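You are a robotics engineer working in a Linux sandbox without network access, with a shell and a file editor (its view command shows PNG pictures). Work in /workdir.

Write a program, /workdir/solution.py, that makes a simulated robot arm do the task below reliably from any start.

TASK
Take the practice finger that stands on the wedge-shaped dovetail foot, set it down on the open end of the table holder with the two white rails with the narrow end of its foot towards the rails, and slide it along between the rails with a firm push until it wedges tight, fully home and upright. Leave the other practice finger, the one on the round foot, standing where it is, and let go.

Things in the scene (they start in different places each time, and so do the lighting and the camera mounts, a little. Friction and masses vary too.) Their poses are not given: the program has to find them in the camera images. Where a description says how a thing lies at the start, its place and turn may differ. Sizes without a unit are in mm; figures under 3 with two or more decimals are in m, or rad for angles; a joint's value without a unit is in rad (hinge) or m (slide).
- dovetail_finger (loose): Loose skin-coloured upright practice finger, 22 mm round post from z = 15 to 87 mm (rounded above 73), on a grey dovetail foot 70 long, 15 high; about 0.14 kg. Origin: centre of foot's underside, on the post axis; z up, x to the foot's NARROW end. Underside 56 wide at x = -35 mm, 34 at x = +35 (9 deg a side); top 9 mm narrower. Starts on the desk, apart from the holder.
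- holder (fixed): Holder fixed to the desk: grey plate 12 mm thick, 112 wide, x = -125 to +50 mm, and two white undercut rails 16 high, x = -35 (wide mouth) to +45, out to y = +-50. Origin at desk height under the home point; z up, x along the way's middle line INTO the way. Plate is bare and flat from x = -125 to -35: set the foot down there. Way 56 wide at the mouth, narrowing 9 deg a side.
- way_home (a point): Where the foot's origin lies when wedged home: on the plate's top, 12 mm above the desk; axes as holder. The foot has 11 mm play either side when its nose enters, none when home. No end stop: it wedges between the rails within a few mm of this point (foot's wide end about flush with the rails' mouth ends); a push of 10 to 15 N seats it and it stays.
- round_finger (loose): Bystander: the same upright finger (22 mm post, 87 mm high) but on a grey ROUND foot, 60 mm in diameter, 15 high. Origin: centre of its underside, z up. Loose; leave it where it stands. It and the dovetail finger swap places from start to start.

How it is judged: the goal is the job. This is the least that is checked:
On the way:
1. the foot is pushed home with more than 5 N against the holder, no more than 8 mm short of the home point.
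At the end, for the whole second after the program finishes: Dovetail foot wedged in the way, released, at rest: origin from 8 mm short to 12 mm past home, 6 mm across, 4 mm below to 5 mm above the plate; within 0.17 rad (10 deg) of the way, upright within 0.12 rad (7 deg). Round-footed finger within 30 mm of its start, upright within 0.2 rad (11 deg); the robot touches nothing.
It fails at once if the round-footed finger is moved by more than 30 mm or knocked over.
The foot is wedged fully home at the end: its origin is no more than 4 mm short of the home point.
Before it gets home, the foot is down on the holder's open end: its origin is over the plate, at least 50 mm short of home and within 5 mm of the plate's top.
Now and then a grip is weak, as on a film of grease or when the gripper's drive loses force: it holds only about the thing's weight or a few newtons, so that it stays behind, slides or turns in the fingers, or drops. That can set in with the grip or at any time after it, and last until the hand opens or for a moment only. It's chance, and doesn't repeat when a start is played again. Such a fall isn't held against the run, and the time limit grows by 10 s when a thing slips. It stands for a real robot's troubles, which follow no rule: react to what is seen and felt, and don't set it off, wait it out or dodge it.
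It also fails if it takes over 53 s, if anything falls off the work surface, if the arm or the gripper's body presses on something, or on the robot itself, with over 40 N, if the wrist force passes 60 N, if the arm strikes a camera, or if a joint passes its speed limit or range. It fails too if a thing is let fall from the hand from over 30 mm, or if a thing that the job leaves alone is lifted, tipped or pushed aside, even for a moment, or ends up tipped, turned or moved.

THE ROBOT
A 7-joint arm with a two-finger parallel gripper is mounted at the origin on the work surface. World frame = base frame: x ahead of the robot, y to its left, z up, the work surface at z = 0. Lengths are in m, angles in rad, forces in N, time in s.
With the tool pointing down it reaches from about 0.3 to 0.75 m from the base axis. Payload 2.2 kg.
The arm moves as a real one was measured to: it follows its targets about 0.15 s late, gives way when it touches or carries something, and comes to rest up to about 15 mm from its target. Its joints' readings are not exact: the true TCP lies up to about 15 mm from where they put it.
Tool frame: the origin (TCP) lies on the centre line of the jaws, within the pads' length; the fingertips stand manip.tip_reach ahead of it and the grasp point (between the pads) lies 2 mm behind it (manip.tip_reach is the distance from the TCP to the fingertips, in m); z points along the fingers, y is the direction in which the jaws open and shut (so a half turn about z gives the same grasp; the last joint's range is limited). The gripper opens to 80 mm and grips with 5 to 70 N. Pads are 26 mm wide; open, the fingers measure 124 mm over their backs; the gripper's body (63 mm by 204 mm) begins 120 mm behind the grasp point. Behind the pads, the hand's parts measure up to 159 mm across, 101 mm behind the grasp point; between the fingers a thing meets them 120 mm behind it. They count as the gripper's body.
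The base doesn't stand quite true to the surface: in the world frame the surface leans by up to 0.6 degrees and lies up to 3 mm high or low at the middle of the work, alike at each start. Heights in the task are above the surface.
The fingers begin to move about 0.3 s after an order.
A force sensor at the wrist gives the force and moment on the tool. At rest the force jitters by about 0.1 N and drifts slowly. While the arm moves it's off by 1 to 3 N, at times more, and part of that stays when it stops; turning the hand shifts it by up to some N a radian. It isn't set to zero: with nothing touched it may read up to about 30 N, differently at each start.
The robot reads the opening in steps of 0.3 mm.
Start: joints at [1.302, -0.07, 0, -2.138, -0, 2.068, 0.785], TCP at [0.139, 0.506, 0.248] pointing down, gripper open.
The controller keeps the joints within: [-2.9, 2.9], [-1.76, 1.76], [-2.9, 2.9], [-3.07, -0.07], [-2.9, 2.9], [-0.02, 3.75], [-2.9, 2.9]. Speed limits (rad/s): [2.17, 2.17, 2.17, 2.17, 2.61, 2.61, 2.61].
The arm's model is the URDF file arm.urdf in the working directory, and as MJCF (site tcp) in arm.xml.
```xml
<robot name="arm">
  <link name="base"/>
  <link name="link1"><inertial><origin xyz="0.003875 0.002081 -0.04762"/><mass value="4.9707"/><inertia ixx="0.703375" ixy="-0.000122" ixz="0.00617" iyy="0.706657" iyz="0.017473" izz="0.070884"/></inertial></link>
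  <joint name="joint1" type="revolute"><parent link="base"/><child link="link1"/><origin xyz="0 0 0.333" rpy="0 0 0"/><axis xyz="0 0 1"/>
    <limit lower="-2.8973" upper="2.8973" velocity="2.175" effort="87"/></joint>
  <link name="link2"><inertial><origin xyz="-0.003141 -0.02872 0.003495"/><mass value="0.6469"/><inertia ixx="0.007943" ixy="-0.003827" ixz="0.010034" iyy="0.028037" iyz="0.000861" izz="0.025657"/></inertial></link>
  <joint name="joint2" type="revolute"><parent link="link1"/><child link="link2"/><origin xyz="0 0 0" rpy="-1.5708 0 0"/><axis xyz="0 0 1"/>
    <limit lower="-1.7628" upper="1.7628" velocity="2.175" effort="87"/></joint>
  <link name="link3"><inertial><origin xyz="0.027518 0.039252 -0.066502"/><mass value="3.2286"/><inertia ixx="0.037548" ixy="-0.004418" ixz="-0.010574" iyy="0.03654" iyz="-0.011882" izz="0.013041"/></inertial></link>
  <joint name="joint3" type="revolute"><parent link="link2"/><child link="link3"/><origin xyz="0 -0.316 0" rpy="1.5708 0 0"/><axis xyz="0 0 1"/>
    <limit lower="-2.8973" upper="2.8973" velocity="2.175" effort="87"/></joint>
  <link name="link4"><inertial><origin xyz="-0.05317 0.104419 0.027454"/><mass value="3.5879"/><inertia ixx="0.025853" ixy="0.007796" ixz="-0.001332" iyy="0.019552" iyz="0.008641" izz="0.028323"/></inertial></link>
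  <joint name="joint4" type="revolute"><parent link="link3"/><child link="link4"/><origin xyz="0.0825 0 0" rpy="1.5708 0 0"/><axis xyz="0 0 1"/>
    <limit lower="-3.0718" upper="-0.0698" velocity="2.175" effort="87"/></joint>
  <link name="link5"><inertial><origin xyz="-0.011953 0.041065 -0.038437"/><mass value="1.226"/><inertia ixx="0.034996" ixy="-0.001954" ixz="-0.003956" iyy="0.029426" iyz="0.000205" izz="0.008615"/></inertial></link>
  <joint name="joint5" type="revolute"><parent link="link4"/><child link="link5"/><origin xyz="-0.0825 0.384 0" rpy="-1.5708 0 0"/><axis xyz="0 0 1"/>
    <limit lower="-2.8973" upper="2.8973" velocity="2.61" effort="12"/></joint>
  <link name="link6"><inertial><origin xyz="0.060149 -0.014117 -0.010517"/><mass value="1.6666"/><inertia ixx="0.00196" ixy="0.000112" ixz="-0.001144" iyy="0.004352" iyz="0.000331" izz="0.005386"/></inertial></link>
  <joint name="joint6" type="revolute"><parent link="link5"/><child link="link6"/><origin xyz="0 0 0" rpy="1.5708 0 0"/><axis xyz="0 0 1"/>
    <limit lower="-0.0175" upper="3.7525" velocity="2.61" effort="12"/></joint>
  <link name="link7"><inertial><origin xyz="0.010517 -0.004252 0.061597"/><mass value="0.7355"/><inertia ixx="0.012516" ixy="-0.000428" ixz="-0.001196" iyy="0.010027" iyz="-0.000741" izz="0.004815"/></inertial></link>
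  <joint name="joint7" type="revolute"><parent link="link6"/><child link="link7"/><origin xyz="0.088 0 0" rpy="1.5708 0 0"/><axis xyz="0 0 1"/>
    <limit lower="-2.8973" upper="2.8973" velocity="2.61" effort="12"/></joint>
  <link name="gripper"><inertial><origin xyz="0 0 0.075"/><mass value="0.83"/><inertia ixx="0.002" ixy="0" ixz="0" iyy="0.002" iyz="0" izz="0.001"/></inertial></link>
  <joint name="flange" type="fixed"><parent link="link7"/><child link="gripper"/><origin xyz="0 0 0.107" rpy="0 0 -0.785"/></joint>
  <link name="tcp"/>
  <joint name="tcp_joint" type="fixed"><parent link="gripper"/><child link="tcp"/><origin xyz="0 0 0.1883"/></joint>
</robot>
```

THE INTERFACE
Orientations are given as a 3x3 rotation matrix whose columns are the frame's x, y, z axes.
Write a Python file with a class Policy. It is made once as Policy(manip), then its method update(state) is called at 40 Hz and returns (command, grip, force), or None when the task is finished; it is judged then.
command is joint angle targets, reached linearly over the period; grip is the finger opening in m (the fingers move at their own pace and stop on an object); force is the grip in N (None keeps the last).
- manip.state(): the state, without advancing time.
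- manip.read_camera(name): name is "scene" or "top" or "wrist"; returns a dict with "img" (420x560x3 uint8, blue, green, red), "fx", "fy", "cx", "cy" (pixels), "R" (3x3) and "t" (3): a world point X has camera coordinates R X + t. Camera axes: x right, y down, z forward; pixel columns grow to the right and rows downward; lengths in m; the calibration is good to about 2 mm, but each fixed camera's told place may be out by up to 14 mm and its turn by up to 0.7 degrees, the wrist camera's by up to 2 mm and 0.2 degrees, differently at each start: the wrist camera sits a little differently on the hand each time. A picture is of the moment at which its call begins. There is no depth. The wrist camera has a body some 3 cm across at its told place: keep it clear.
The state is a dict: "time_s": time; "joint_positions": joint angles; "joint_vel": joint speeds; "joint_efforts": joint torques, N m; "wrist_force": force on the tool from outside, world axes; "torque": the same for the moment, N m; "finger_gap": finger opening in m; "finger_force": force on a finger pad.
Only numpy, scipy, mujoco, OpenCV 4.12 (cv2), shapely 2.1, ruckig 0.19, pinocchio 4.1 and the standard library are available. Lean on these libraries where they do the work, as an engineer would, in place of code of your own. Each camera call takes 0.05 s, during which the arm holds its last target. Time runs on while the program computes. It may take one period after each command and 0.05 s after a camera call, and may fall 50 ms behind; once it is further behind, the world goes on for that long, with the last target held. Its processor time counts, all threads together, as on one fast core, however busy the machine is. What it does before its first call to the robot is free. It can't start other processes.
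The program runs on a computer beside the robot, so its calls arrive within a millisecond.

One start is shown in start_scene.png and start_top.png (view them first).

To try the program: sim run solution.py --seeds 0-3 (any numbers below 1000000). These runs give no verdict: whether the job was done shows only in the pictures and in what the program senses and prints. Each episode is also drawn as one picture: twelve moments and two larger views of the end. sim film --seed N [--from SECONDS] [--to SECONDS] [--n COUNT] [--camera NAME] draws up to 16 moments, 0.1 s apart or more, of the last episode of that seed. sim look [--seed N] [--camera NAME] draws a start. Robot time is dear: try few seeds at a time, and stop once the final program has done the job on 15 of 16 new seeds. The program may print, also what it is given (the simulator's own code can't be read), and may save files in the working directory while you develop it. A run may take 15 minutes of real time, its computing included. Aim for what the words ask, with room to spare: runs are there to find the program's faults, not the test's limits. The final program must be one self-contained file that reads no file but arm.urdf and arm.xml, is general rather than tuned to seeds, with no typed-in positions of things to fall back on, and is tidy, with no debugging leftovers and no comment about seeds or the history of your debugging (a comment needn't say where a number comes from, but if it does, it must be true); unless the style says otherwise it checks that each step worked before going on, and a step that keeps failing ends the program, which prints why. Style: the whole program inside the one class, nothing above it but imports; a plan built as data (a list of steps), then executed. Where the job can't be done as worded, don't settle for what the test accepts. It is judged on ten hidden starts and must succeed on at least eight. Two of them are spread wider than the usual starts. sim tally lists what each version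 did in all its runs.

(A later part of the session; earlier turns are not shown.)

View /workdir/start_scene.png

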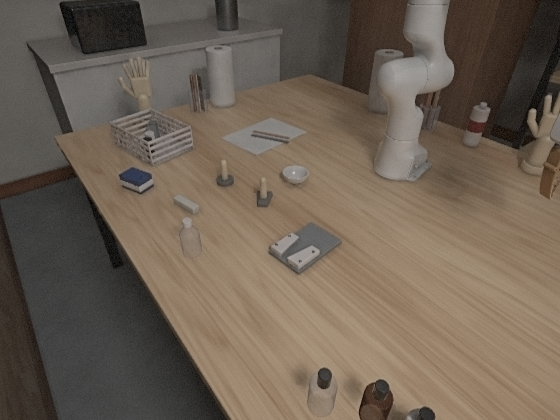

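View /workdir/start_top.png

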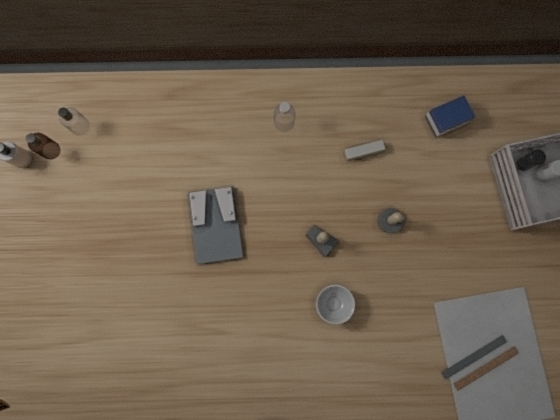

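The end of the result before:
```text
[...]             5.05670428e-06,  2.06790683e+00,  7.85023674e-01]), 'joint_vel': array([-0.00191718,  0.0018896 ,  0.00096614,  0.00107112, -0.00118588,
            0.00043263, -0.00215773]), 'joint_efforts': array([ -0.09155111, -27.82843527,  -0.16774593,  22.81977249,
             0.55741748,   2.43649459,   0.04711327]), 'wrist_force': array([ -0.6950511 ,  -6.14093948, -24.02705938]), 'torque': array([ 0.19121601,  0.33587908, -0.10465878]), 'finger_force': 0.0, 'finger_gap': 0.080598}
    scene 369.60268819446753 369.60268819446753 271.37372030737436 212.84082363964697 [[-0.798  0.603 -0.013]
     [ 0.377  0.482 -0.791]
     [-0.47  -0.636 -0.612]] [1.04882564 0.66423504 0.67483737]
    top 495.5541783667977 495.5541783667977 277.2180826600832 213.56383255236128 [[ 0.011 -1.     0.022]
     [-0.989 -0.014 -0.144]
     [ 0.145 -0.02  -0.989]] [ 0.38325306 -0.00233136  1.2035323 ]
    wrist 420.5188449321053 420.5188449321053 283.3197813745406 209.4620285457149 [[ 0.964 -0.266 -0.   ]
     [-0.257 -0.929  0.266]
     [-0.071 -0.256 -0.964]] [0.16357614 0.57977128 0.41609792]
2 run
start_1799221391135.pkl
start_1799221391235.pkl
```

```bash
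cd /workdir; python -c "
import cv2,numpy as np
I=[cv2.imread(f'pics/look_{i}.png') for i in range(1,9)]+[cv2.imread('start_top.png')]
O=[]
for i in I:
    f=cv2.GaussianBlur(i.astype(np.float32),(0,0),0.7)+3
    c=np.log(f[...,2]/f[...,0])
    print(np.median(c[100:]), np.percentile(c[150:330,100:450],[1,3,10,50,90]))
    O.append(cv2.resize(np.clip(c*300+40,0,255).astype(np.uint8)[90:340,100:460],None,fx=1.6,fy=1.6))
cv2.imwrite('m.png',np.vstack([np.hstack(O[i:i+3]) for i in (0,3,6)]))
cv2.imwrite('m2.png',np.vstack([cv2.resize(I[k][180:330,130:430],None,fx=4,fy=4,interpolation=cv2.INTER_CUBIC) for k in (0,6)]))
"
```

View /workdir/m.png

View /workdir/m2.png

```text
0.39355353 [-0.04587255 -0.0130009   0.2740459   0.40440077  0.44794606]
0.4055583 [-0.04992879  0.00108525  0.33414352  0.41613652  0.46616165]
0.37606174 [-0.05654286 -0.01616391  0.28894313  0.3796341   0.42617556]
0.39694494 [-4.56563395e-02  3.49120919e-04  3.27045488e-01  4.05129761e-01
  4.56058979e-01]
0.3415761 [-0.05875651 -0.0259189   0.22124596  0.34754211  0.39004093]
0.36468816 [-0.03091641  0.00879151  0.2593487   0.36841016  0.40863772]
0.40321264 [-0.06309456 -0.03323318  0.29670042  0.4095125   0.4571929 ]
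0.3867355 [-0.04717229 -0.01249285  0.2440308   0.38918673  0.43663928]
0.36950466 [-0.05921943 -0.01762169  0.24534986  0.38197982  0.42805684]
```

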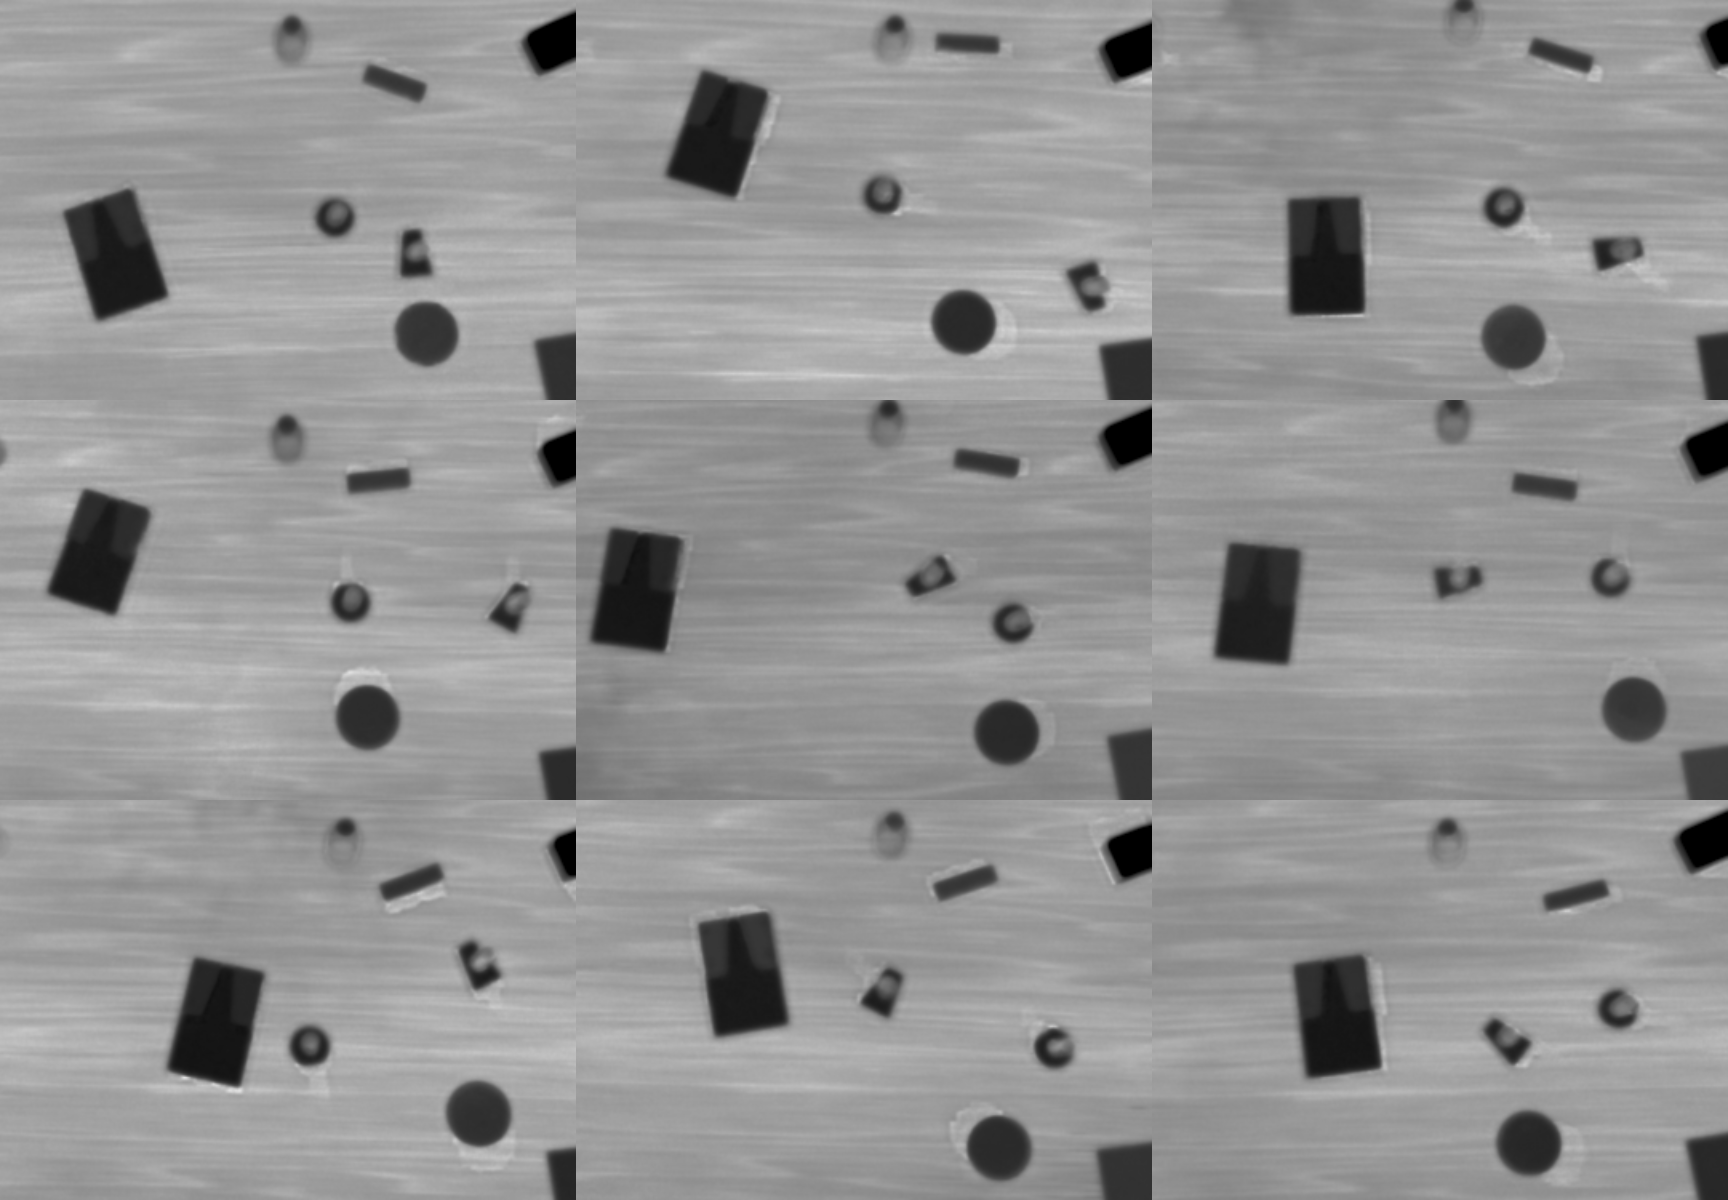

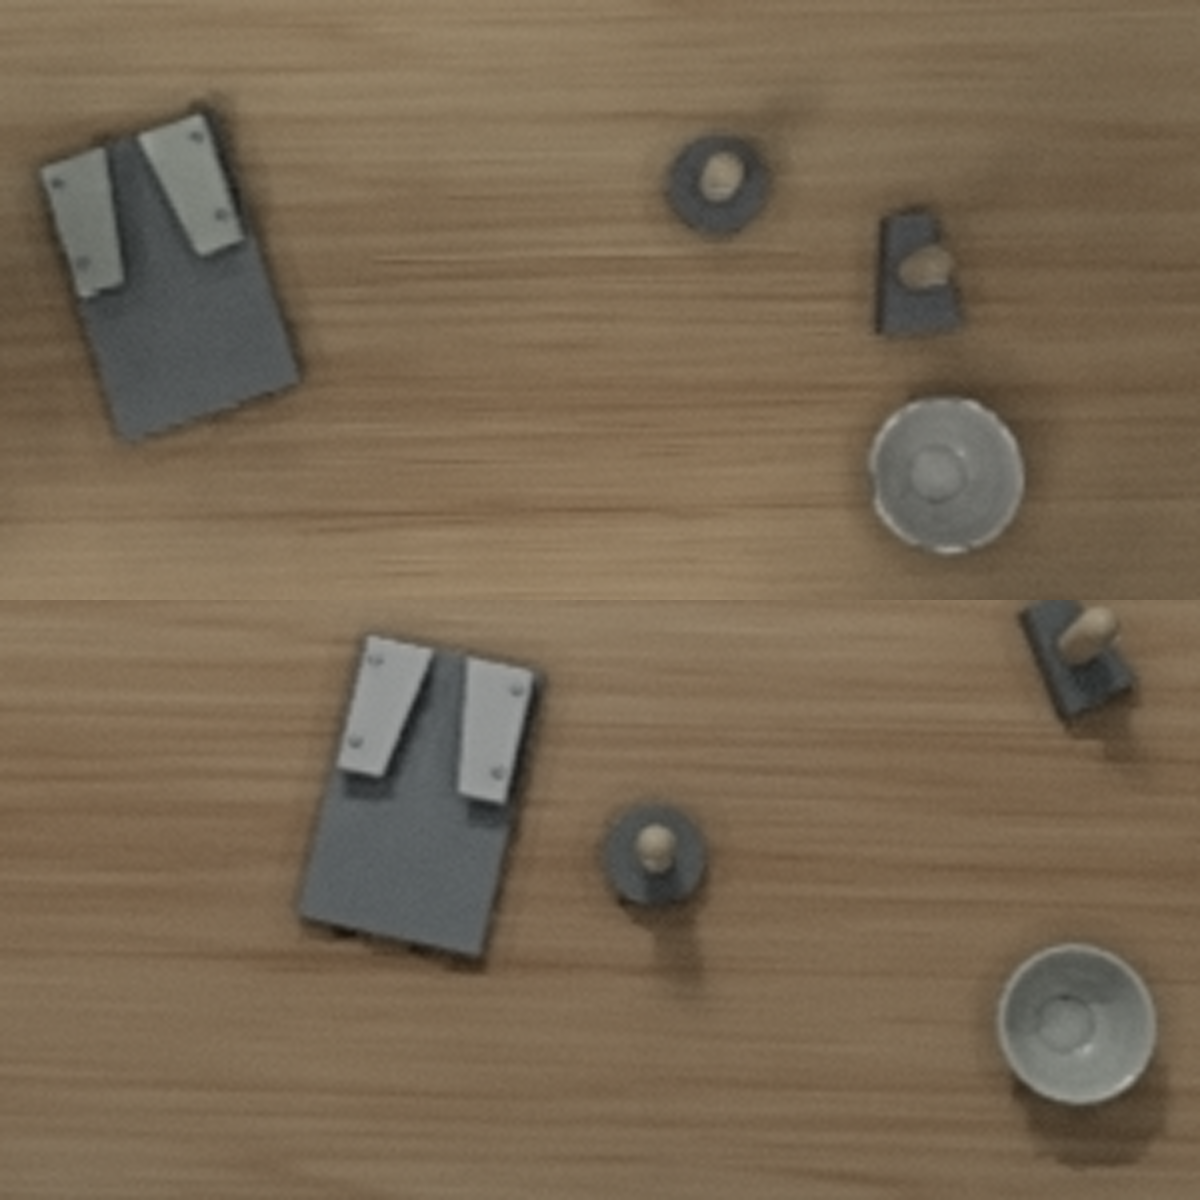

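```bash
cd /workdir; cat > probe1.py <<'E'
import numpy as np, pickle, time, cv2, mujoco
from scipy.spatial.transform import Rotation as Rot
class Policy:
    def __init__(s,m):
        s.m=m; s.M=mujoco.MjModel.from_xml_path('arm.xml'); s.D=mujoco.MjData(s.M)
        s.st=m.state(); s.q=s.st['joint_positions'].copy(); s.grip=.08
        s.log=[]; s.pics=[]; s.g=s.run()
    def fk(s,q):
        s.D.qpos[:]=q; mujoco.mj_kinematics(s.M,s.D); mujoco.mj_comPos(s.M,s.D)
        return s.D.site_xpos[0].copy(), s.D.site_xmat[0].reshape(3,3).copy()
    def ik(s,p,q):
        q=q.copy(); R=Rot.from_euler('z',p[3]).as_matrix()@np.diag([1,-1,-1])
        for i in range(4):
            x,Q=s.fk(q); J=np.zeros((6,7)); mujoco.mj_jacSite(s.M,s.D,J[:3],J[3:],0); J[:,2]=0
            q+=np.linalg.lstsq(J,np.r_[p[:3]-x,Rot.from_matrix(R@Q.T).as_rotvec()],rcond=None)[0]
        return q
    def move(s,p,T,w=0.8):
        p=np.array(p);p0=s.p.copy();n=int(T*40)
        for i in range(1,n+1):
            u=i/n;s.p=p0+(p-p0)*(10*u**3-15*u**4+6*u**5);s.q=s.ik(s.p,s.q);yield
        for i in range(int(w*40)): yield
        x,R=s.fk(s.st['joint_positions']);print('err',np.round((x-p[:3])*1e3,1),np.round(s.st['joint_positions']-s.q,4),np.round(s.st['wrist_force'],1))
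    def pic(s,n='wrist'):
        c=s.m.read_camera(n);c['st']=s.m.state();c['name']=n;s.pics.append(c);return c
    def run(s):
        x,R=s.fk(s.q);s.p=np.r_[x,np.arctan2(R[1,0],R[0,0])];print(s.p)
        c=s.pic('top'); s.pic('scene')
        f=cv2.GaussianBlur(c['img'].astype(np.float32),(0,0),.7)+3;ch=np.log(f[...,2]/f[...,0])
        n,l,st,ce=cv2.connectedComponentsWithStats((ch<.18).astype(np.uint8))
        o=-c['R'].T@c['t'];F=[]
        for i in range(1,n):
            d=c['R'].T@np.array([(ce[i,0]-c['cx'])/c['fx'],(ce[i,1]-c['cy'])/c['fy'],1]);X=o+d*(.012-o[2])/d[2]
            if .3<X[0]<.68 and abs(X[1])<.45 and st[i,4]>200:
                print(X,st[i,4])
                if st[i,4]>2800:H=X
                elif st[i,4]<650:F.append(X)
        yield from s.move([H[0]-.03,H[1],.16,0],2.);s.pic()
        yield from s.move([H[0]-.03,H[1],.10,0],1.);s.pic()
        for k in range(4): yield from s.move(s.p+[.002,0,0,0],.2,.4)
        for k in range(4): yield from s.move(s.p+[0,.002,0,0],.2,.4)
        yield from s.move([H[0]-.03,H[1],.16,0],1.,0)
        for X in F:
            yield from s.move([X[0],X[1],.15,0],1.5);s.pic()
            yield from s.move([X[0],X[1],.125,1.5],1.5);s.pic()
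            yield from s.move([X[0],X[1],.125,-1.5],2.8);s.pic()
        s.grip=.022
        for i in range(60): yield
        s.pic();s.pic('top');s.pic('scene')
        pickle.dump((s.log,s.pics),open(f'/workdir/data/p1_{int(H[1]*1000)}.pkl','wb'))
    def update(s,st):
        s.st=st
        try: next(s.g)
        except StopIteration: return None
        s.log.append((st,s.q.copy(),s.p.copy(),s.grip))
        return s.q,s.grip,30
E
sim run probe1.py --seeds 1-2; ls data
```

```text
seed 1: ran (30.25 s)
  peaks (forces smoothed over 0.04 s; joint_speed as a share of its limit): {'wrist_N': 1.65, 'joint_speed': 0.81}
  printed:
    [0.13927305 0.50562735 0.24778436 1.30201119]
    [0.45878693 0.24701709 0.012     ] 3345
    [ 0.50563314 -0.07993138  0.012     ] 361
    [ 0.44692346 -0.19452227  0.012     ] 348
    [ 0.33405094 -0.20931135  0.012     ] 1166
    err [-5.8 -3.9  0.2] [ 0.0184 -0.0094 -0.0199 -0.007   0.     -0.0173 -0.0137] [  1.7 -15.5  -7.5]
    err [-3.5 -3.2 -0. ] [ 0.0183  0.0007 -0.0199  0.0068  0.     -0.0277 -0.0137] [  1.7 -15.4  -7.2]
    err [-4.5 -3.8  0.1] [ 0.0182 -0.0038 -0.0199  0.0009  0.     -0.0243 -0.0116] [  1.7 -15.5  -7. ]
    err [-5.6 -4.3  0.4] [ 0.0184 -0.0082 -0.0198 -0.0048  0.     -0.0212 -0.0096] [  1.4 -15.7  -7. ]
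    err [-5.8 -4.3  1.4] [ 0.0185 -0.0126 -0.0198 -0.008  -0.     -0.0197 -0.0076] [  1.6 -15.5  -7.3]
    err [-5.9 -4.3  1.3] [ 0.0186 -0.0127 -0.0197 -0.0089 -0.     -0.0182 -0.0057] [  1.7 -15.7  -7.2]
    err [-5.7 -4.5  1.3] [ 0.0151 -0.0129 -0.0167 -0.0093  0.     -0.0173 -0.0091] [  1.6 -15.7  -6.9]
    err [-5.3 -4.8  1.3] [ 0.0117 -0.0129 -0.0143 -0.0096  0.     -0.0164 -0.0126] [  1.9 -15.7  -7. ]
    err [-5.  -5.1  1.3] [ 0.0082 -0.0129 -0.0116 -0.0098  0.     -0.0155 -0.0148] [  1.7 -15.7  -7. ]
    err [-4.8 -5.3  1.2] [ 0.0048 -0.0128 -0.0088 -0.0101  0.     -0.0146 -0.0153] [  1.8 -15.6  -7.1]
    err [ 4.6  3.4 -3.7] [ 0.0101  0.013  -0.0089  0.0012 -0.      0.0248 -0.0095] [  2.6 -15.8  -6.8]
    err [-3.   1.4 -0.6] [ 0.0193 -0.0072 -0.0175 -0.0108  0.      0.003   0.017 ] [  1.7 -15.6  -6.9]
    err [-4.   1.   1.9] [ 0.0186 -0.0033 -0.0174  0.0061  0.     -0.0268  0.0175] [  2.8 -15.4  -7.2]
    err [-4.5  0.4  1.5] [ 0.017  -0.0032 -0.0172  0.0052 -0.     -0.0268 -0.013 ] [  1.7 -14.9  -6.9]
    err [ 6.7 -1.9 -4.7] [ 0.0175  0.0222 -0.0158  0.0106  0.      0.0192  0.0177] [  1.9 -15.9  -7.1]
    err [-3.4  2.5  1.8] [ 0.0175 -0.0034 -0.0157  0.006   0.     -0.0268  0.0178] [  2.7 -15.5  -7. ]
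    err [-4.   1.9  1.5] [ 0.016  -0.0034 -0.0157  0.0053  0.     -0.0267 -0.0127] [  1.6 -14.8  -7. ]
seed 2: ran (30.3 s, 0.05 s of it while the program computed)
  peaks (forces smoothed over 0.04 s; joint_speed as a share of its limit): {'wrist_N': 1.68, 'joint_speed': 0.89}
  printed:
    [0.13926288 0.50564048 0.24779218 1.30204169]
    [0.6528304  0.19256125 0.012     ] 3198
    [ 0.55977359 -0.05877267  0.012     ] 307
    [ 0.43049468 -0.36780738  0.012     ] 332
    [ 0.37312775 -0.1828762   0.012     ] 1182
    err [ 0.2 -1.5 -0.8] [ 0.0166 -0.0125 -0.0183 -0.0254  0.      0.0291 -0.0135] [ -1.   -6.5 -24.1]
    err [-4.  -3.3 -0.2] [ 0.0162  0.0014 -0.0183  0.0066  0.     -0.0257 -0.013 ] [ -0.8  -6.4 -23.8]
    err [-5.4 -3.8 -0.1] [ 0.0162 -0.004  -0.0183 -0.002   0.     -0.0212 -0.0121] [ -0.9  -6.4 -23.8]
    err [-6.6 -4.1  0.5] [ 0.0163 -0.0093 -0.0183 -0.0096 -0.     -0.0174 -0.0112] [ -0.9  -6.4 -23.8]
    err [-7.2 -4.2  1.4] [ 0.0164 -0.014  -0.0183 -0.0152  0.     -0.014  -0.0103] [ -1.1  -6.8 -24.2]
    err [-6.7 -4.   1.1] [ 0.0164 -0.0137 -0.0183 -0.0161 -0.     -0.0106 -0.0094] [ -1.   -6.5 -23.9]
    err [-6.5 -4.1  1.2] [ 0.0135 -0.0141 -0.0157 -0.0166  0.     -0.0095 -0.0123] [ -1.1  -6.5 -23.9]
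    err [-6.3 -4.1  1.2] [ 0.0106 -0.0141 -0.0131 -0.0169  0.     -0.0084 -0.0136] [ -0.9  -6.4 -24. ]
    err [-6.1 -4.2  1.1] [ 0.0077 -0.0142 -0.0105 -0.0173  0.     -0.0074 -0.014 ] [ -0.9  -6.5 -24.1]
    err [-5.9 -4.3  1.1] [ 0.0048 -0.0143 -0.0079 -0.0177  0.     -0.0063 -0.0143] [ -0.9  -6.7 -24. ]
    err [ 5.9  1.7 -2.9] [ 0.0079  0.0103 -0.0079  0.0044  0.      0.0207 -0.0063] [ -1.   -6.4 -23.5]
    err [-0.2  0.2 -3.5] [ 0.0172  0.022  -0.0162  0.0265  0.     -0.0303  0.017 ] [ -0.8  -6.4 -24. ]
    err [-4.2  0.5  1.7] [ 0.0171 -0.0026 -0.0162  0.006   0.     -0.0261  0.0175] [ -0.6  -6.1 -24.1]
    err [-4.6 -0.2  1.4] [ 0.0158 -0.0026 -0.0162  0.0052  0.     -0.0261 -0.013 ] [ -1.1  -5.9 -23.8]
    err [ 1.   0.6 -0.5] [ 0.0194 -0.0116 -0.0168 -0.0226  0.      0.031   0.0182] [ -1.   -6.4 -24.1]
    err [-4.2  4.3  1.5] [ 0.0186 -0.0081 -0.0168 -0.0031  0.     -0.0208  0.0179] [ -0.9  -6.2 -23.7]
    err [-4.6  3.7  1.4] [ 0.0172 -0.0079 -0.0168 -0.0031  0.     -0.0203 -0.0124] [ -1.2  -6.5 -23.8]
seed 1 drawn, picture: /workdir/pics/film_4_1.png
seed 2 drawn, picture: /workdir/pics/film_4_2.png
2 run
p1_192.pkl
p1_247.pkl
start_1799221391135.pkl
start_1799221391235.pkl
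```

```bash
cd /workdir; python -c "
import cv2,numpy as np,pickle
for n in ('247','192'):
    log,P=pickle.load(open(f'data/p1_{n}.pkl','rb'))
    I=[p['img'] for p in P if p['name']=='wrist']
    cv2.imwrite(f'm{n}.png',np.vstack([np.hstack(I[i:i+3]) for i in (0,3,6)]))
print([round(l[0]['finger_gap'],4) for l in log[-60:]])
"; python -c "import matplotlib; print(matplotlib.__version__)"
```

View /workdir/m247.png

View /workdir/pics/film_4_1.png

```text
[0.08, 0.08, 0.08, 0.08, 0.08, 0.08, 0.08, 0.08, 0.08, 0.08, 0.08, 0.08, 0.08, 0.0794, 0.0779, 0.0761, 0.0739, 0.0715, 0.0691, 0.0667, 0.0642, 0.0618, 0.0594, 0.057, 0.0542, 0.0518, 0.0494, 0.047, 0.0442, 0.0418, 0.0394, 0.037, 0.0342, 0.0318, 0.0294, 0.027, 0.0248, 0.0236, 0.023, 0.0227, 0.0224, 0.0221, 0.0221, 0.0221, 0.0221, 0.0221, 0.0221, 0.0221, 0.0221, 0.0221, 0.0221, 0.0221, 0.0221, 0.0221, 0.0221, 0.0221, 0.0221, 0.0221, 0.0221, 0.0221]
Traceback (most recent call last):
  File "<string>", line 1, in <module>
    import matplotlib; print(matplotlib.__version__)
    ^^^^^^^^^^^^^^^^^
ModuleNotFoundError: No module named 'matplotlib'
```

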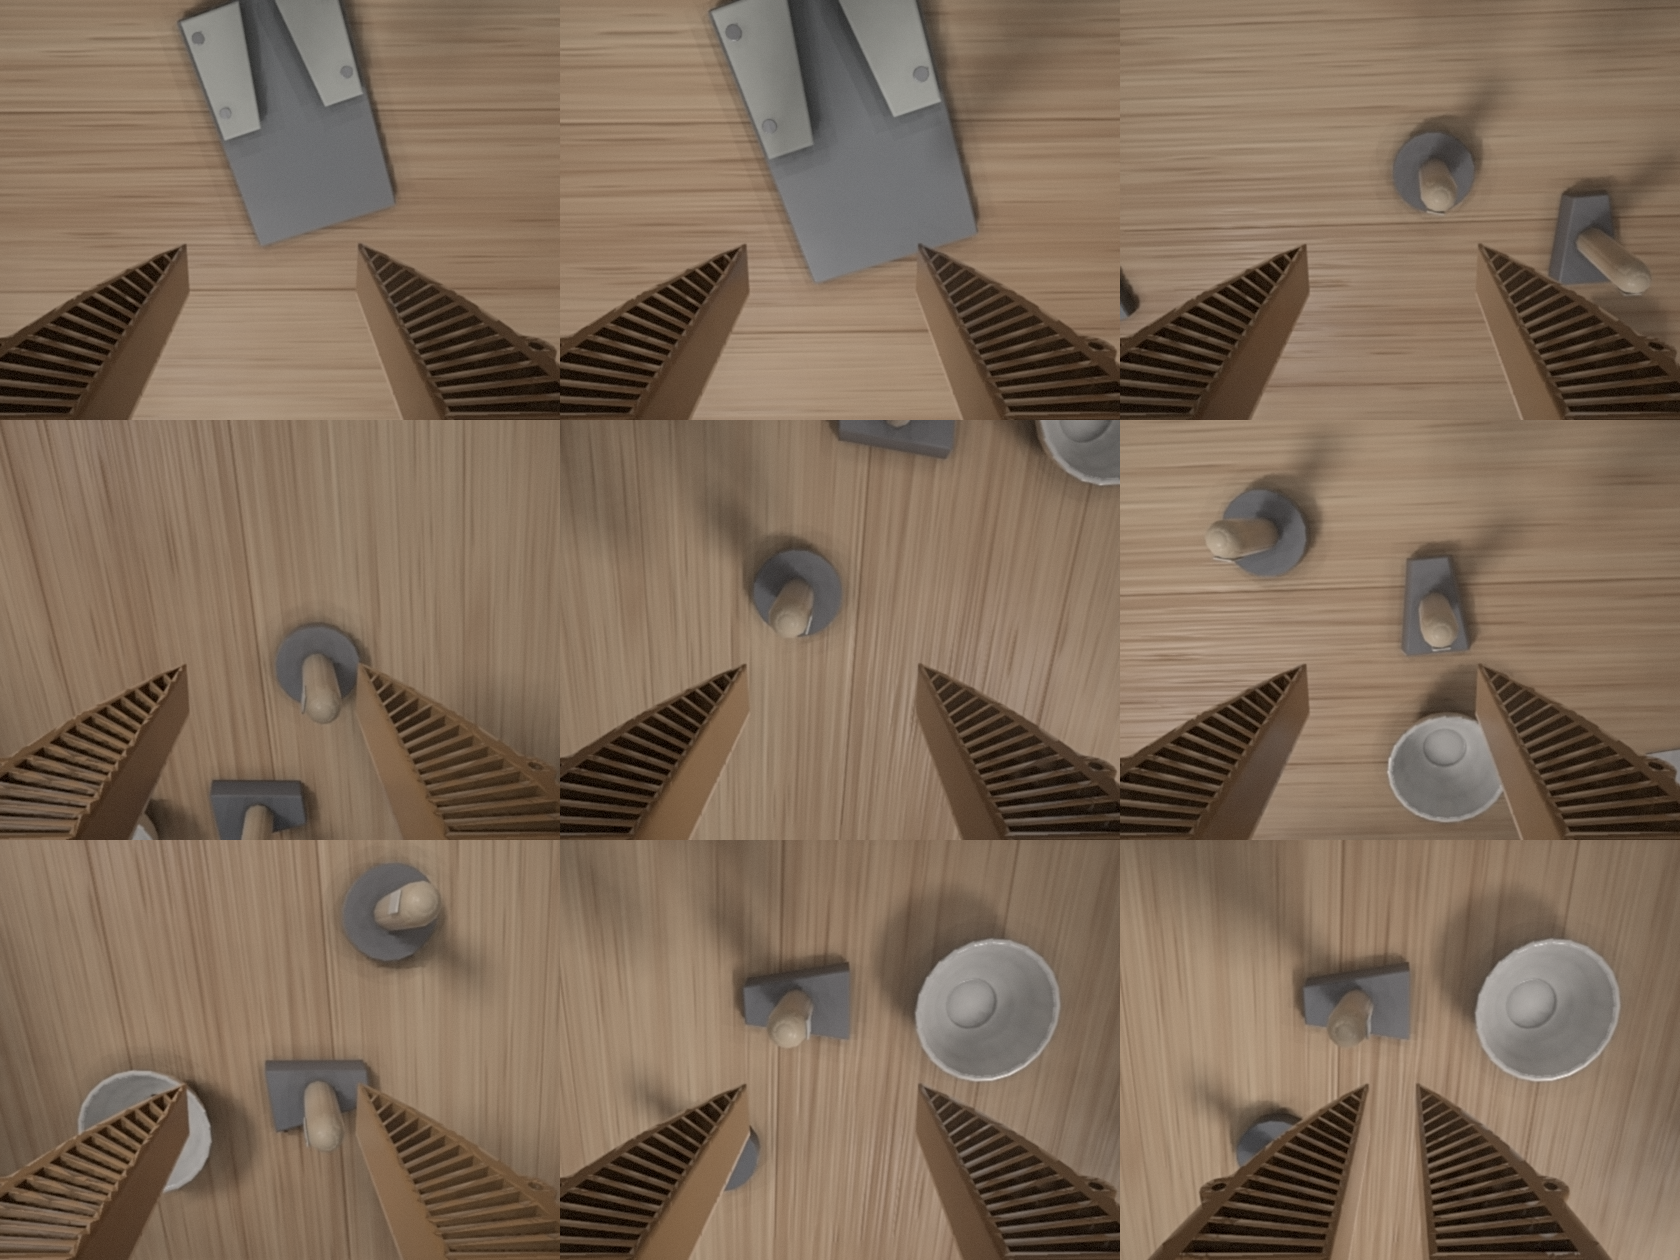

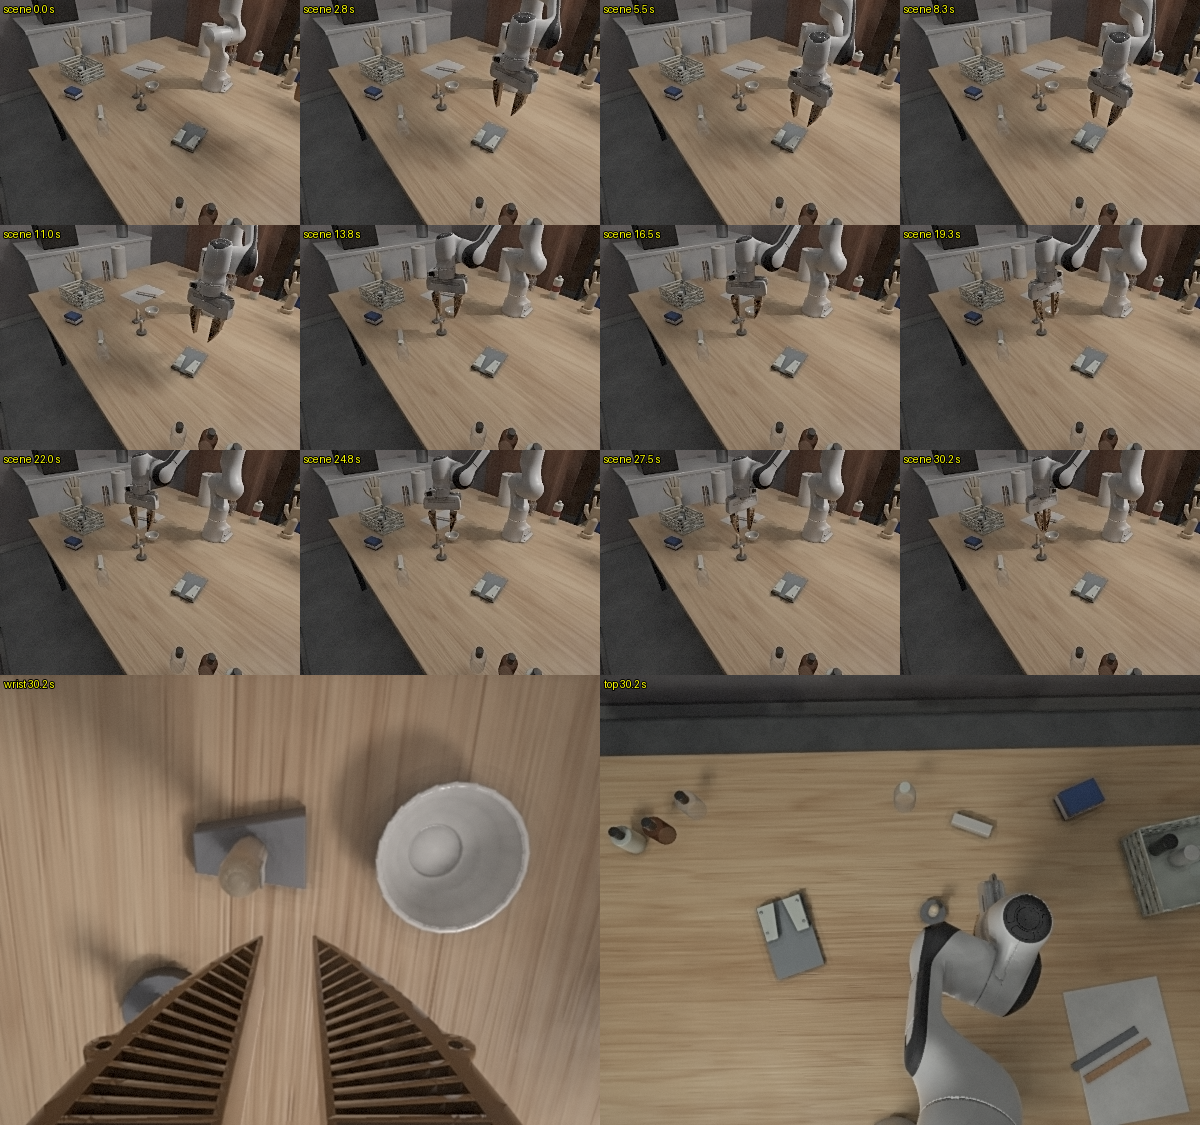

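```bash
cd /workdir; cat > ident.py <<'E'
import numpy as np,pickle,mujoco
np.set_printoptions(precision=3,suppress=True,linewidth=160)
M=mujoco.MjModel.from_xml_path('arm.xml');D=mujoco.MjData(M)
for n in('247','192'):
  log,P=pickle.load(open(f'data/p1_{n}.pkl','rb'))
  q=np.array([l[0]['joint_positions'] for l in log]);v=np.array([l[0]['joint_vel'] for l in log]);tau=np.array([l[0]['joint_efforts'] for l in log]);c=np.array([l[1] for l in log])
  G=[];Js=[]
  for a in q:
    D.qpos[:]=a;D.qvel[:]=0;mujoco.mj_forward(M,D);G.append(D.qfrc_bias.copy());J=np.zeros((6,7));mujoco.mj_jacSite(M,D,J[:3],J[3:],0);Js.append(J)
  G=np.array(G)
  if n=='247':
    for i in list(range(0,120,6)): print(i,c[i-1]-q[i],tau[i]-G[i])
  for off in (0,0.1883):
   for d in(1,2,3):
    A=[];b=[]
    for i in range(5,len(q)):
        e=c[i-d]-q[i];J=Js[i].copy()
        J[:3]+=np.cross(J[3:].T,[0,0,off]).T
        A.append(np.c_[np.diag(e),J[:3].T@J[:3]@e,J[3:].T@J[3:]@e,-np.diag(v[i]),-J[:3].T@J[:3]@v[i],-J[3:].T@J[3:]@v[i]]);b.append(tau[i]-G[i])
    A=np.vstack(A);b=np.hstack(b);x=np.linalg.lstsq(A,b,rcond=None)[0]
    print(off,d,x,(A@x-b).reshape(-1,7).std(0))
E
python ident.py
```

```text
0 [-1.713  0.065 -0.    -0.272 -0.     0.338  1.089] [-0.096 -0.151 -0.1    0.154  0.01   0.026  0.052]
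6 [-0.003 -0.002 -0.    -0.004  0.     0.002  0.002] [-0.223 -0.136 -0.22  -0.109  0.003 -0.009  0.066]
12 [-0.017 -0.012  0.001 -0.018  0.     0.009  0.017] [-1.707 -0.467 -1.41  -0.398 -0.038  0.022  0.31 ]
18 [-0.041 -0.032  0.004 -0.047 -0.     0.024  0.045] [-2.448 -1.899 -2.032 -0.649 -0.122  0.249  0.453]
24 [-0.067 -0.056  0.01  -0.079 -0.     0.047  0.074] [-2.537 -3.192 -2.073 -0.547 -0.206  0.789  0.466]
30 [-0.093 -0.065  0.016 -0.096 -0.     0.069  0.098] [-2.441 -2.618 -1.957 -0.723 -0.294  0.903  0.467]
36 [-0.114 -0.056  0.022 -0.092 -0.     0.078  0.115] [-2.103 -1.935 -1.655 -0.62  -0.343  0.912  0.47 ]
42 [-0.126 -0.035  0.027 -0.072 -0.     0.078  0.125] [-1.556 -1.644 -1.188 -0.327 -0.353  0.949  0.453]
48 [-0.125 -0.01   0.029 -0.044 -0.     0.071  0.127] [-0.931 -1.377 -0.702 -0.025 -0.314  0.976  0.439]
54 [-0.111  0.021  0.03  -0.011  0.     0.061  0.122] [-0.167  0.858  0.103  0.086 -0.25   1.013  0.414]
60 [-0.089  0.042  0.03   0.012 -0.     0.05   0.108] [ 0.3    1.411  0.893  0.057 -0.162  0.993  0.388]
66 [-0.064  0.042  0.03   0.026 -0.     0.031  0.087] [ 0.558  0.17   1.639  1.722 -0.068  1.057  0.364]
72 [-0.043  0.029  0.03   0.023 -0.     0.02   0.062] [ 0.576 -0.305  2.157  1.489  0.018  1.03   0.351]
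78 [-0.026  0.015  0.027  0.013 -0.     0.017  0.038] [ 0.329 -0.225  1.934  1.204  0.081  1.016  0.343]
84 [-0.019  0.01   0.023  0.007 -0.     0.017  0.022] [-0.473  0.095  1.221  1.203  0.114  0.966  0.354]
90 [-0.019  0.009  0.02   0.007 -0.     0.017  0.015] [-0.912  0.205  0.796  1.214  0.108  0.949  0.369]
96 [-0.019  0.009  0.02   0.007 -0.     0.017  0.014] [-0.802  0.201  0.913  1.221  0.116  0.951  0.376]
102 [-0.018  0.009  0.02   0.007  0.     0.017  0.014] [-0.777  0.2    0.941  1.211  0.108  0.955  0.374]
108 [-0.018  0.009  0.02   0.007 -0.     0.017  0.014] [-0.776  0.203  0.938  1.217  0.114  0.956  0.373]
114 [-0.018  0.01   0.02   0.007  0.     0.018  0.014] [-0.781  0.205  0.94   1.215  0.116  0.956  0.37 ]
0 1 [   48.923    69.409    42.154    24.907 -1484.44     23.399    10.261   237.298    -0.937     8.987     8.799   -15.603     5.319    13.734     3.682
     1.779    20.497    -0.228] [0.177 0.321 0.202 0.415 0.149 0.109 0.203]
0 2 [   49.997    74.481    42.332    28.83  -1457.152    23.1      14.433   264.541    -1.897     8.008     9.082   -17.001     6.084    13.539     3.116
     2.265    17.683    -0.374] [0.235 0.264 0.231 0.398 0.145 0.102 0.187]
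0 3 [   50.124    78.584    42.541    32.553 -1424.736    23.035    18.087   281.254    -2.667     6.827     8.837   -18.725     6.557    12.712     2.531
     2.464    12.664    -0.445] [0.317 0.238 0.267 0.384 0.139 0.105 0.176]
0.1883 1 [ 44.518  41.707  42.838  26.456  87.655  29.365   4.765 411.103   6.632   8.525   5.848   1.015   6.432  -7.504   4.344   0.77   39.921   1.213] [0.197 0.269 0.119 0.238 0.085 0.132 0.186]
0.1883 2 [ 45.824  38.112  43.044  27.852 271.832  27.726   7.335 534.572   9.597   7.722   5.994   2.599   6.68   -7.786   3.532   1.138  42.269   1.55 ] [0.135 0.179 0.088 0.149 0.064 0.08  0.139]
0.1883 3 [ 46.677  33.862  43.157  27.808 471.111  25.771  10.374 659.511  12.646   6.719   6.201   2.033   6.481  -6.667   2.657   1.451  38.964   1.753] [0.065 0.086 0.052 0.06  0.045 0.034 0.063]
0 1 [   59.469    71.901    35.845    19.737 -2979.633    26.383    10.654   251.572    -2.392    10.444    11.804   -15.713     5.061    20.854     4.837
     1.879    23.109    -0.52 ] [0.23  0.418 0.22  0.454 0.169 0.124 0.22 ]
0 2 [   62.285    77.446    34.474    22.579 -2771.386    26.645    14.468   293.553    -3.641     9.319    11.474   -17.74      5.544    18.6       4.402
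     2.29     21.883    -0.682] [0.287 0.339 0.25  0.419 0.161 0.14  0.21 ]
0 3 [   63.584    81.529    33.448    24.812 -2540.026    26.618    17.568   325.077    -4.412     7.842    10.627   -20.614     5.663    15.2       3.722
     2.405    17.739    -0.71 ] [0.387 0.3   0.298 0.388 0.15  0.167 0.205]
0.1883 1 [   46.029    45.235    45.427    23.239 -1392.508    27.916     4.677   402.181     5.988     9.028     8.723     1.844     6.012    -4.597     3.659
     0.799    38.114     1.084] [0.232 0.358 0.159 0.246 0.094 0.159 0.211]
0.1883 2 [   47.076    41.824    45.406    24.854 -1066.786    27.531     7.092   525.692     8.363     8.054     8.021     2.951     6.297    -5.298     3.266
     1.143    40.857     1.342] [0.172 0.234 0.126 0.162 0.081 0.101 0.183]
0.1883 3 [  47.584   36.655   45.131   24.8   -714.473   26.916    9.78   657.929   10.77     6.868    7.255    2.009    6.124   -6.211    2.681    1.409   38.533
    1.486] [0.122 0.107 0.097 0.069 0.076 0.043 0.154]
```

```bash
cd /workdir; cat > chk.py <<'E'
import numpy as np,pickle,mujoco,cv2
np.set_printoptions(precision=4,suppress=True,linewidth=160)
M=mujoco.MjModel.from_xml_path('arm.xml');D=mujoco.MjData(M)
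for n in('247','192'):
  log,P=pickle.load(open(f'data/p1_{n}.pkl','rb'))
  for c in P:
    if c['name']!='wrist':continue
    D.qpos[:]=c['st']['joint_positions'];mujoco.mj_kinematics(M,D);x=D.site_xpos[0];R=D.site_xmat[0].reshape(3,3)
    print(R.T@(-c['R'].T@c['t']-x),(c['R']@R).ravel())
log,P=pickle.load(open(f'data/p1_247.pkl','rb'))
W=[c['img'] for c in P if c['name']=='wrist']
a=cv2.resize(W[5][110:260,240:390],None,fx=5,fy=5,interpolation=cv2.INTER_NEAREST)
f=a.astype(np.float32)+3;b=np.clip(np.log(f[...,2]/f[...,0])*300+40,0,255).astype(np.uint8)
cv2.imwrite('m.png',np.hstack([a,cv2.cvtColor(b,cv2.COLOR_GRAY2BGR)]))
E
python chk.py
```

View /workdir/m.png

```text
[ 0.0778  0.0037 -0.1684] [-0.0007  1.      0.0004 -0.9641 -0.0006 -0.2654 -0.2654 -0.0005  0.9641]
[ 0.0778  0.0037 -0.1684] [-0.0007  1.      0.0004 -0.9641 -0.0005 -0.2654 -0.2654 -0.0005  0.9641]
[ 0.0778  0.0037 -0.1684] [-0.0006  1.      0.0003 -0.9641 -0.0005 -0.2654 -0.2654 -0.0005  0.9641]
[ 0.0778  0.0037 -0.1684] [-0.0006  1.      0.0004 -0.9641 -0.0005 -0.2654 -0.2654 -0.0005  0.9641]
[ 0.0778  0.0037 -0.1684] [-0.0007  1.      0.0004 -0.9641 -0.0005 -0.2654 -0.2654 -0.0005  0.9641]
[ 0.0778  0.0038 -0.1684] [-0.0007  1.      0.0003 -0.9641 -0.0006 -0.2654 -0.2654 -0.0005  0.9641]
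[ 0.0778  0.0037 -0.1684] [-0.0007  1.      0.0004 -0.9641 -0.0006 -0.2654 -0.2654 -0.0005  0.9641]
[ 0.0778  0.0037 -0.1684] [-0.0006  1.      0.0004 -0.9641 -0.0005 -0.2654 -0.2654 -0.0005  0.9641]
[ 0.0778  0.0037 -0.1684] [-0.0007  1.      0.0004 -0.9641 -0.0005 -0.2654 -0.2654 -0.0005  0.9641]
[ 0.0778  0.0037 -0.1684] [-0.0007  1.      0.0004 -0.9641 -0.0005 -0.2654 -0.2654 -0.0006  0.9641]
[ 0.0778  0.0037 -0.1684] [-0.0006  1.      0.0004 -0.9641 -0.0005 -0.2654 -0.2654 -0.0005  0.9641]
[ 0.0778  0.0037 -0.1684] [-0.0006  1.      0.0004 -0.9641 -0.0005 -0.2654 -0.2654 -0.0005  0.9641]
[ 0.0778  0.0037 -0.1684] [-0.0007  1.      0.0004 -0.9641 -0.0006 -0.2654 -0.2654 -0.0005  0.9641]
[ 0.0778  0.0037 -0.1684] [-0.0006  1.      0.0003 -0.9641 -0.0005 -0.2654 -0.2654 -0.0005  0.9641]
[ 0.0778  0.0038 -0.1684] [-0.0007  1.      0.0003 -0.9641 -0.0006 -0.2654 -0.2654 -0.0005  0.9641]
[ 0.0778  0.0037 -0.1684] [-0.0006  1.      0.0004 -0.9641 -0.0005 -0.2654 -0.2654 -0.0005  0.9641]
[ 0.0778  0.0037 -0.1684] [-0.0006  1.      0.0004 -0.9641 -0.0005 -0.2654 -0.2654 -0.0005  0.9641]
[ 0.0778  0.0038 -0.1684] [-0.0007  1.      0.0004 -0.9641 -0.0006 -0.2654 -0.2654 -0.0005  0.9641]
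```

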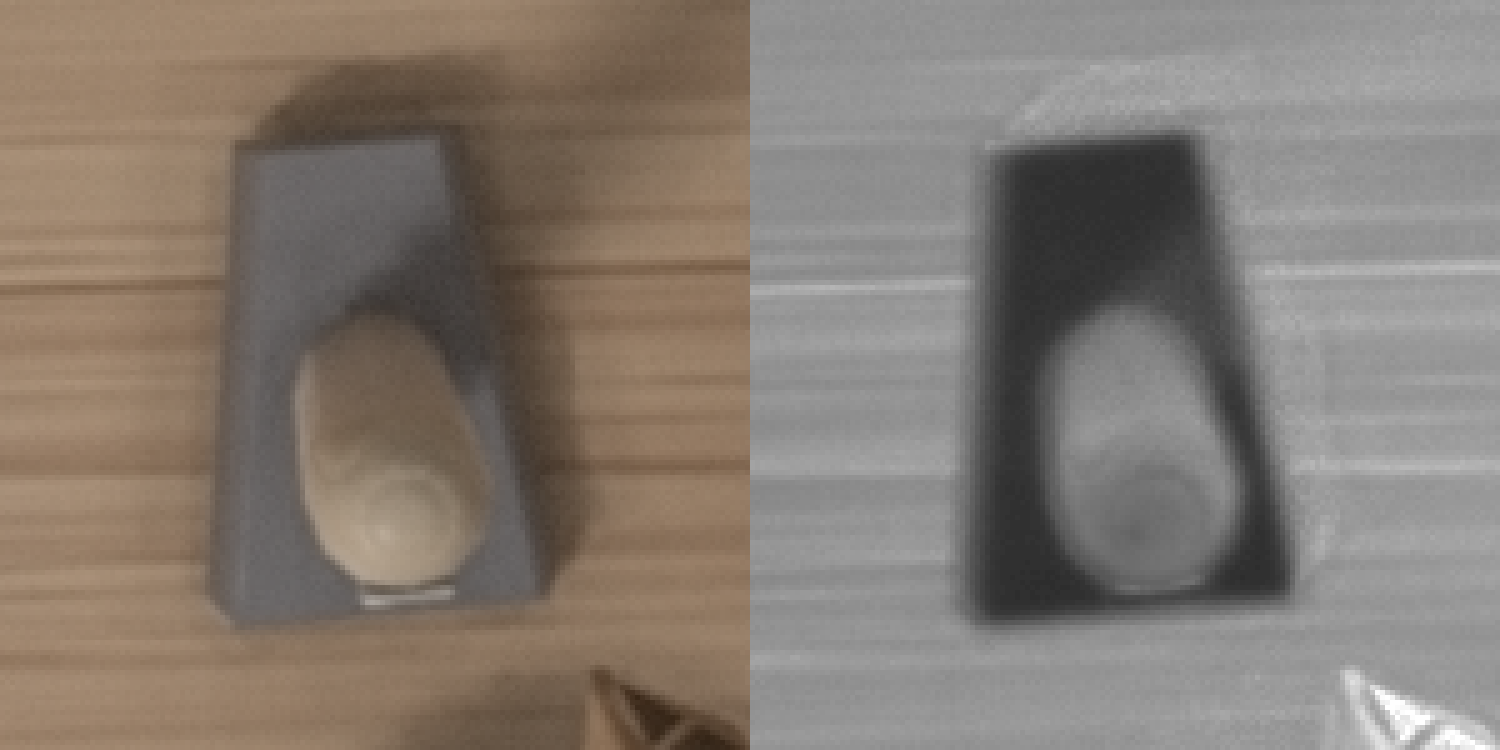

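```bash
cd /workdir; cat > armsim.py <<'E'
import numpy as np,pickle,mujoco
from scipy.optimize import least_squares
np.set_printoptions(precision=3,suppress=True,linewidth=160)
class Arm:
    def __init__(s,q,fr,delay=.04):
        s.M=mujoco.MjModel.from_xml_path('arm.xml');s.M.opt.gravity[:]=0;s.M.opt.timestep=.0025;s.M.opt.integrator=3
        s.M.dof_frictionloss[:]=fr;s.M.dof_solimp[:,:2]=[.999,.9999];s.M.dof_solref[:]=[.005,1]
        s.M.dof_damping[:]=[4,6,5,5,3,2,1]
        s.D=mujoco.MjData(s.M);s.D.qpos[:]=q;s.c=q.copy();s.buf=[q.copy()]*int(round(delay/.0025));mujoco.mj_forward(s.M,s.D);s.F=np.zeros(3)
    def step(s,c):
        J=np.zeros((6,7))
        for k in range(10):
            s.buf.append(s.c+(c-s.c)*(k+1)/10);t=s.buf.pop(0)
            mujoco.mj_jacBody(s.M,s.D,J[:3],J[3:],8);e=t-s.D.qpos
            s.D.qfrc_applied[:]=np.array([40,30,50,25,35,25,10])*e+J.T@(np.repeat([750,15],3)*(J@e)-np.repeat([37,2],3)*(J@s.D.qvel))
            mujoco.mj_step(s.M,s.D)
        s.c=c.copy()
if __name__=='__main__':
  for n in('247','192'):
    log,P=pickle.load(open(f'data/p1_{n}.pkl','rb'))
    q=np.array([l[0]['joint_positions'] for l in log]);c=np.array([l[1] for l in log]);t=np.array([l[0]['time_s'] for l in log])
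    def res(fr,d):
        a=Arm(q[0],np.abs(fr),d);o=[]
        for i in range(700):
            o.append(a.D.qpos-q[i])
            for k in range(int(round((t[i+1]-t[i])/.025))):a.step(c[i])
        return np.array(o)
    for d in(.01,.03,.05):
        r=least_squares(lambda f:res(f,d).ravel(),[.8,.8,.9,1.2,.9,.9,.35],diff_step=.05,max_nfev=5);print(n,d,r.x,res(r.x,d).std(0)*1e3)
  T=np.array([np.r_[l[0]['wrist_force'],l[0]['torque']] for l in log])
  for i in range(0,700,20):print(i,T[i]-T[0])
E
python armsim.py
```

```text
247 0.01 [ 2.95   1.423  2.249  0.886 13.061  0.914  0.892] [14.893  4.891  5.162  4.593  0.026  4.962 35.964]
247 0.03 [ 3.044  1.363  2.432  0.853 -8.828  0.893  0.748] [10.794  3.771  5.162  3.51   0.023  3.788 24.871]
247 0.05 [  1.84    1.304   1.219   0.748 -14.945   0.87    0.564] [ 6.951  2.724  4.071  2.451  0.019  2.648 13.782]
192 0.01 [ 1.837  1.985 -0.165  1.161 -0.373  0.797  0.847] [12.865  8.324  3.733  9.605  0.624  4.204 35.399]
192 0.03 [ 1.889  1.849 -0.099  1.05  -2.633  0.809  0.71 ] [ 8.689  5.906  3.9    7.016  0.022  3.189 24.576]
192 0.05 [ 1.719  1.718 -0.233  0.933  1.614  0.814  0.559] [ 5.065  3.54   3.086  4.416  0.019  2.284 13.676]
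0 [0. 0. 0. 0. 0. 0.]
20 [-2.442  1.278  0.274  0.142  0.131  0.001]
40 [ 0.571 -0.381  1.154  0.193 -0.11   0.009]
60 [ 0.997  1.256 -0.877  0.174 -0.317  0.043]
80 [ 0.668 -0.552 -0.678  0.226 -0.421  0.065]
100 [-0.293 -0.331  0.014  0.278 -0.322  0.077]
120 [-0.061 -0.231  0.093  0.293 -0.344  0.107]
140 [-0.088 -1.38   0.004  0.316 -0.398  0.091]
160 [-0.321 -0.184  0.404  0.303 -0.418  0.097]
180 [-0.013 -0.338  0.25   0.313 -0.404  0.081]
200 [-0.089 -0.121 -0.093  0.28  -0.394  0.1  ]
220 [-0.051 -0.26   0.295  0.304 -0.381  0.098]
240 [-0.111 -0.032 -0.043  0.303 -0.377  0.093]
260 [-0.198 -0.329 -0.063  0.321 -0.375  0.098]
280 [-0.351 -0.36   0.134  0.307 -0.386  0.093]
300 [-0.382 -0.129 -0.054  0.294 -0.398  0.086]
320 [-0.278 -0.225  0.208  0.32  -0.373  0.112]
340 [-0.061 -0.37   0.017  0.315 -0.386  0.094]
360 [-0.011 -0.443 -0.36   0.275 -0.401  0.114]
380 [-0.292 -0.388  0.141  0.284 -0.361  0.08 ]
400 [-0.762 -1.196 -0.658  0.302 -0.374  0.101]
420 [ 0.391  0.56  -0.3    0.268 -0.352  0.089]
440 [ 0.547  1.32   1.104  0.43  -0.453  0.11 ]
460 [-0.348  0.509 -0.321  0.185 -0.425  0.103]
480 [-0.126 -0.67   0.122  0.245 -0.394  0.104]
500 [-0.102 -0.494  0.192  0.271 -0.411  0.087]
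520 [-0.249  0.448  0.386  0.263 -0.422  0.073]
540 [ 0.267 -1.241 -1.17   0.207 -0.221  0.034]
560 [-0.382  0.177 -0.092 -0.033 -0.019  0.013]
580 [ 0.279 -0.097  0.214 -0.127 -0.009  0.005]
600 [ 0.037  0.049 -0.067 -0.129 -0.028 -0.001]
620 [ 0.127  0.587  0.817 -0.116 -0.009  0.005]
640 [ 0.936  0.676  0.898  0.046 -0.055  0.025]
660 [-1.632 -0.858 -0.49   0.255 -0.317  0.077]
680 [-0.235  0.073  0.915  0.195 -0.661  0.147]
```

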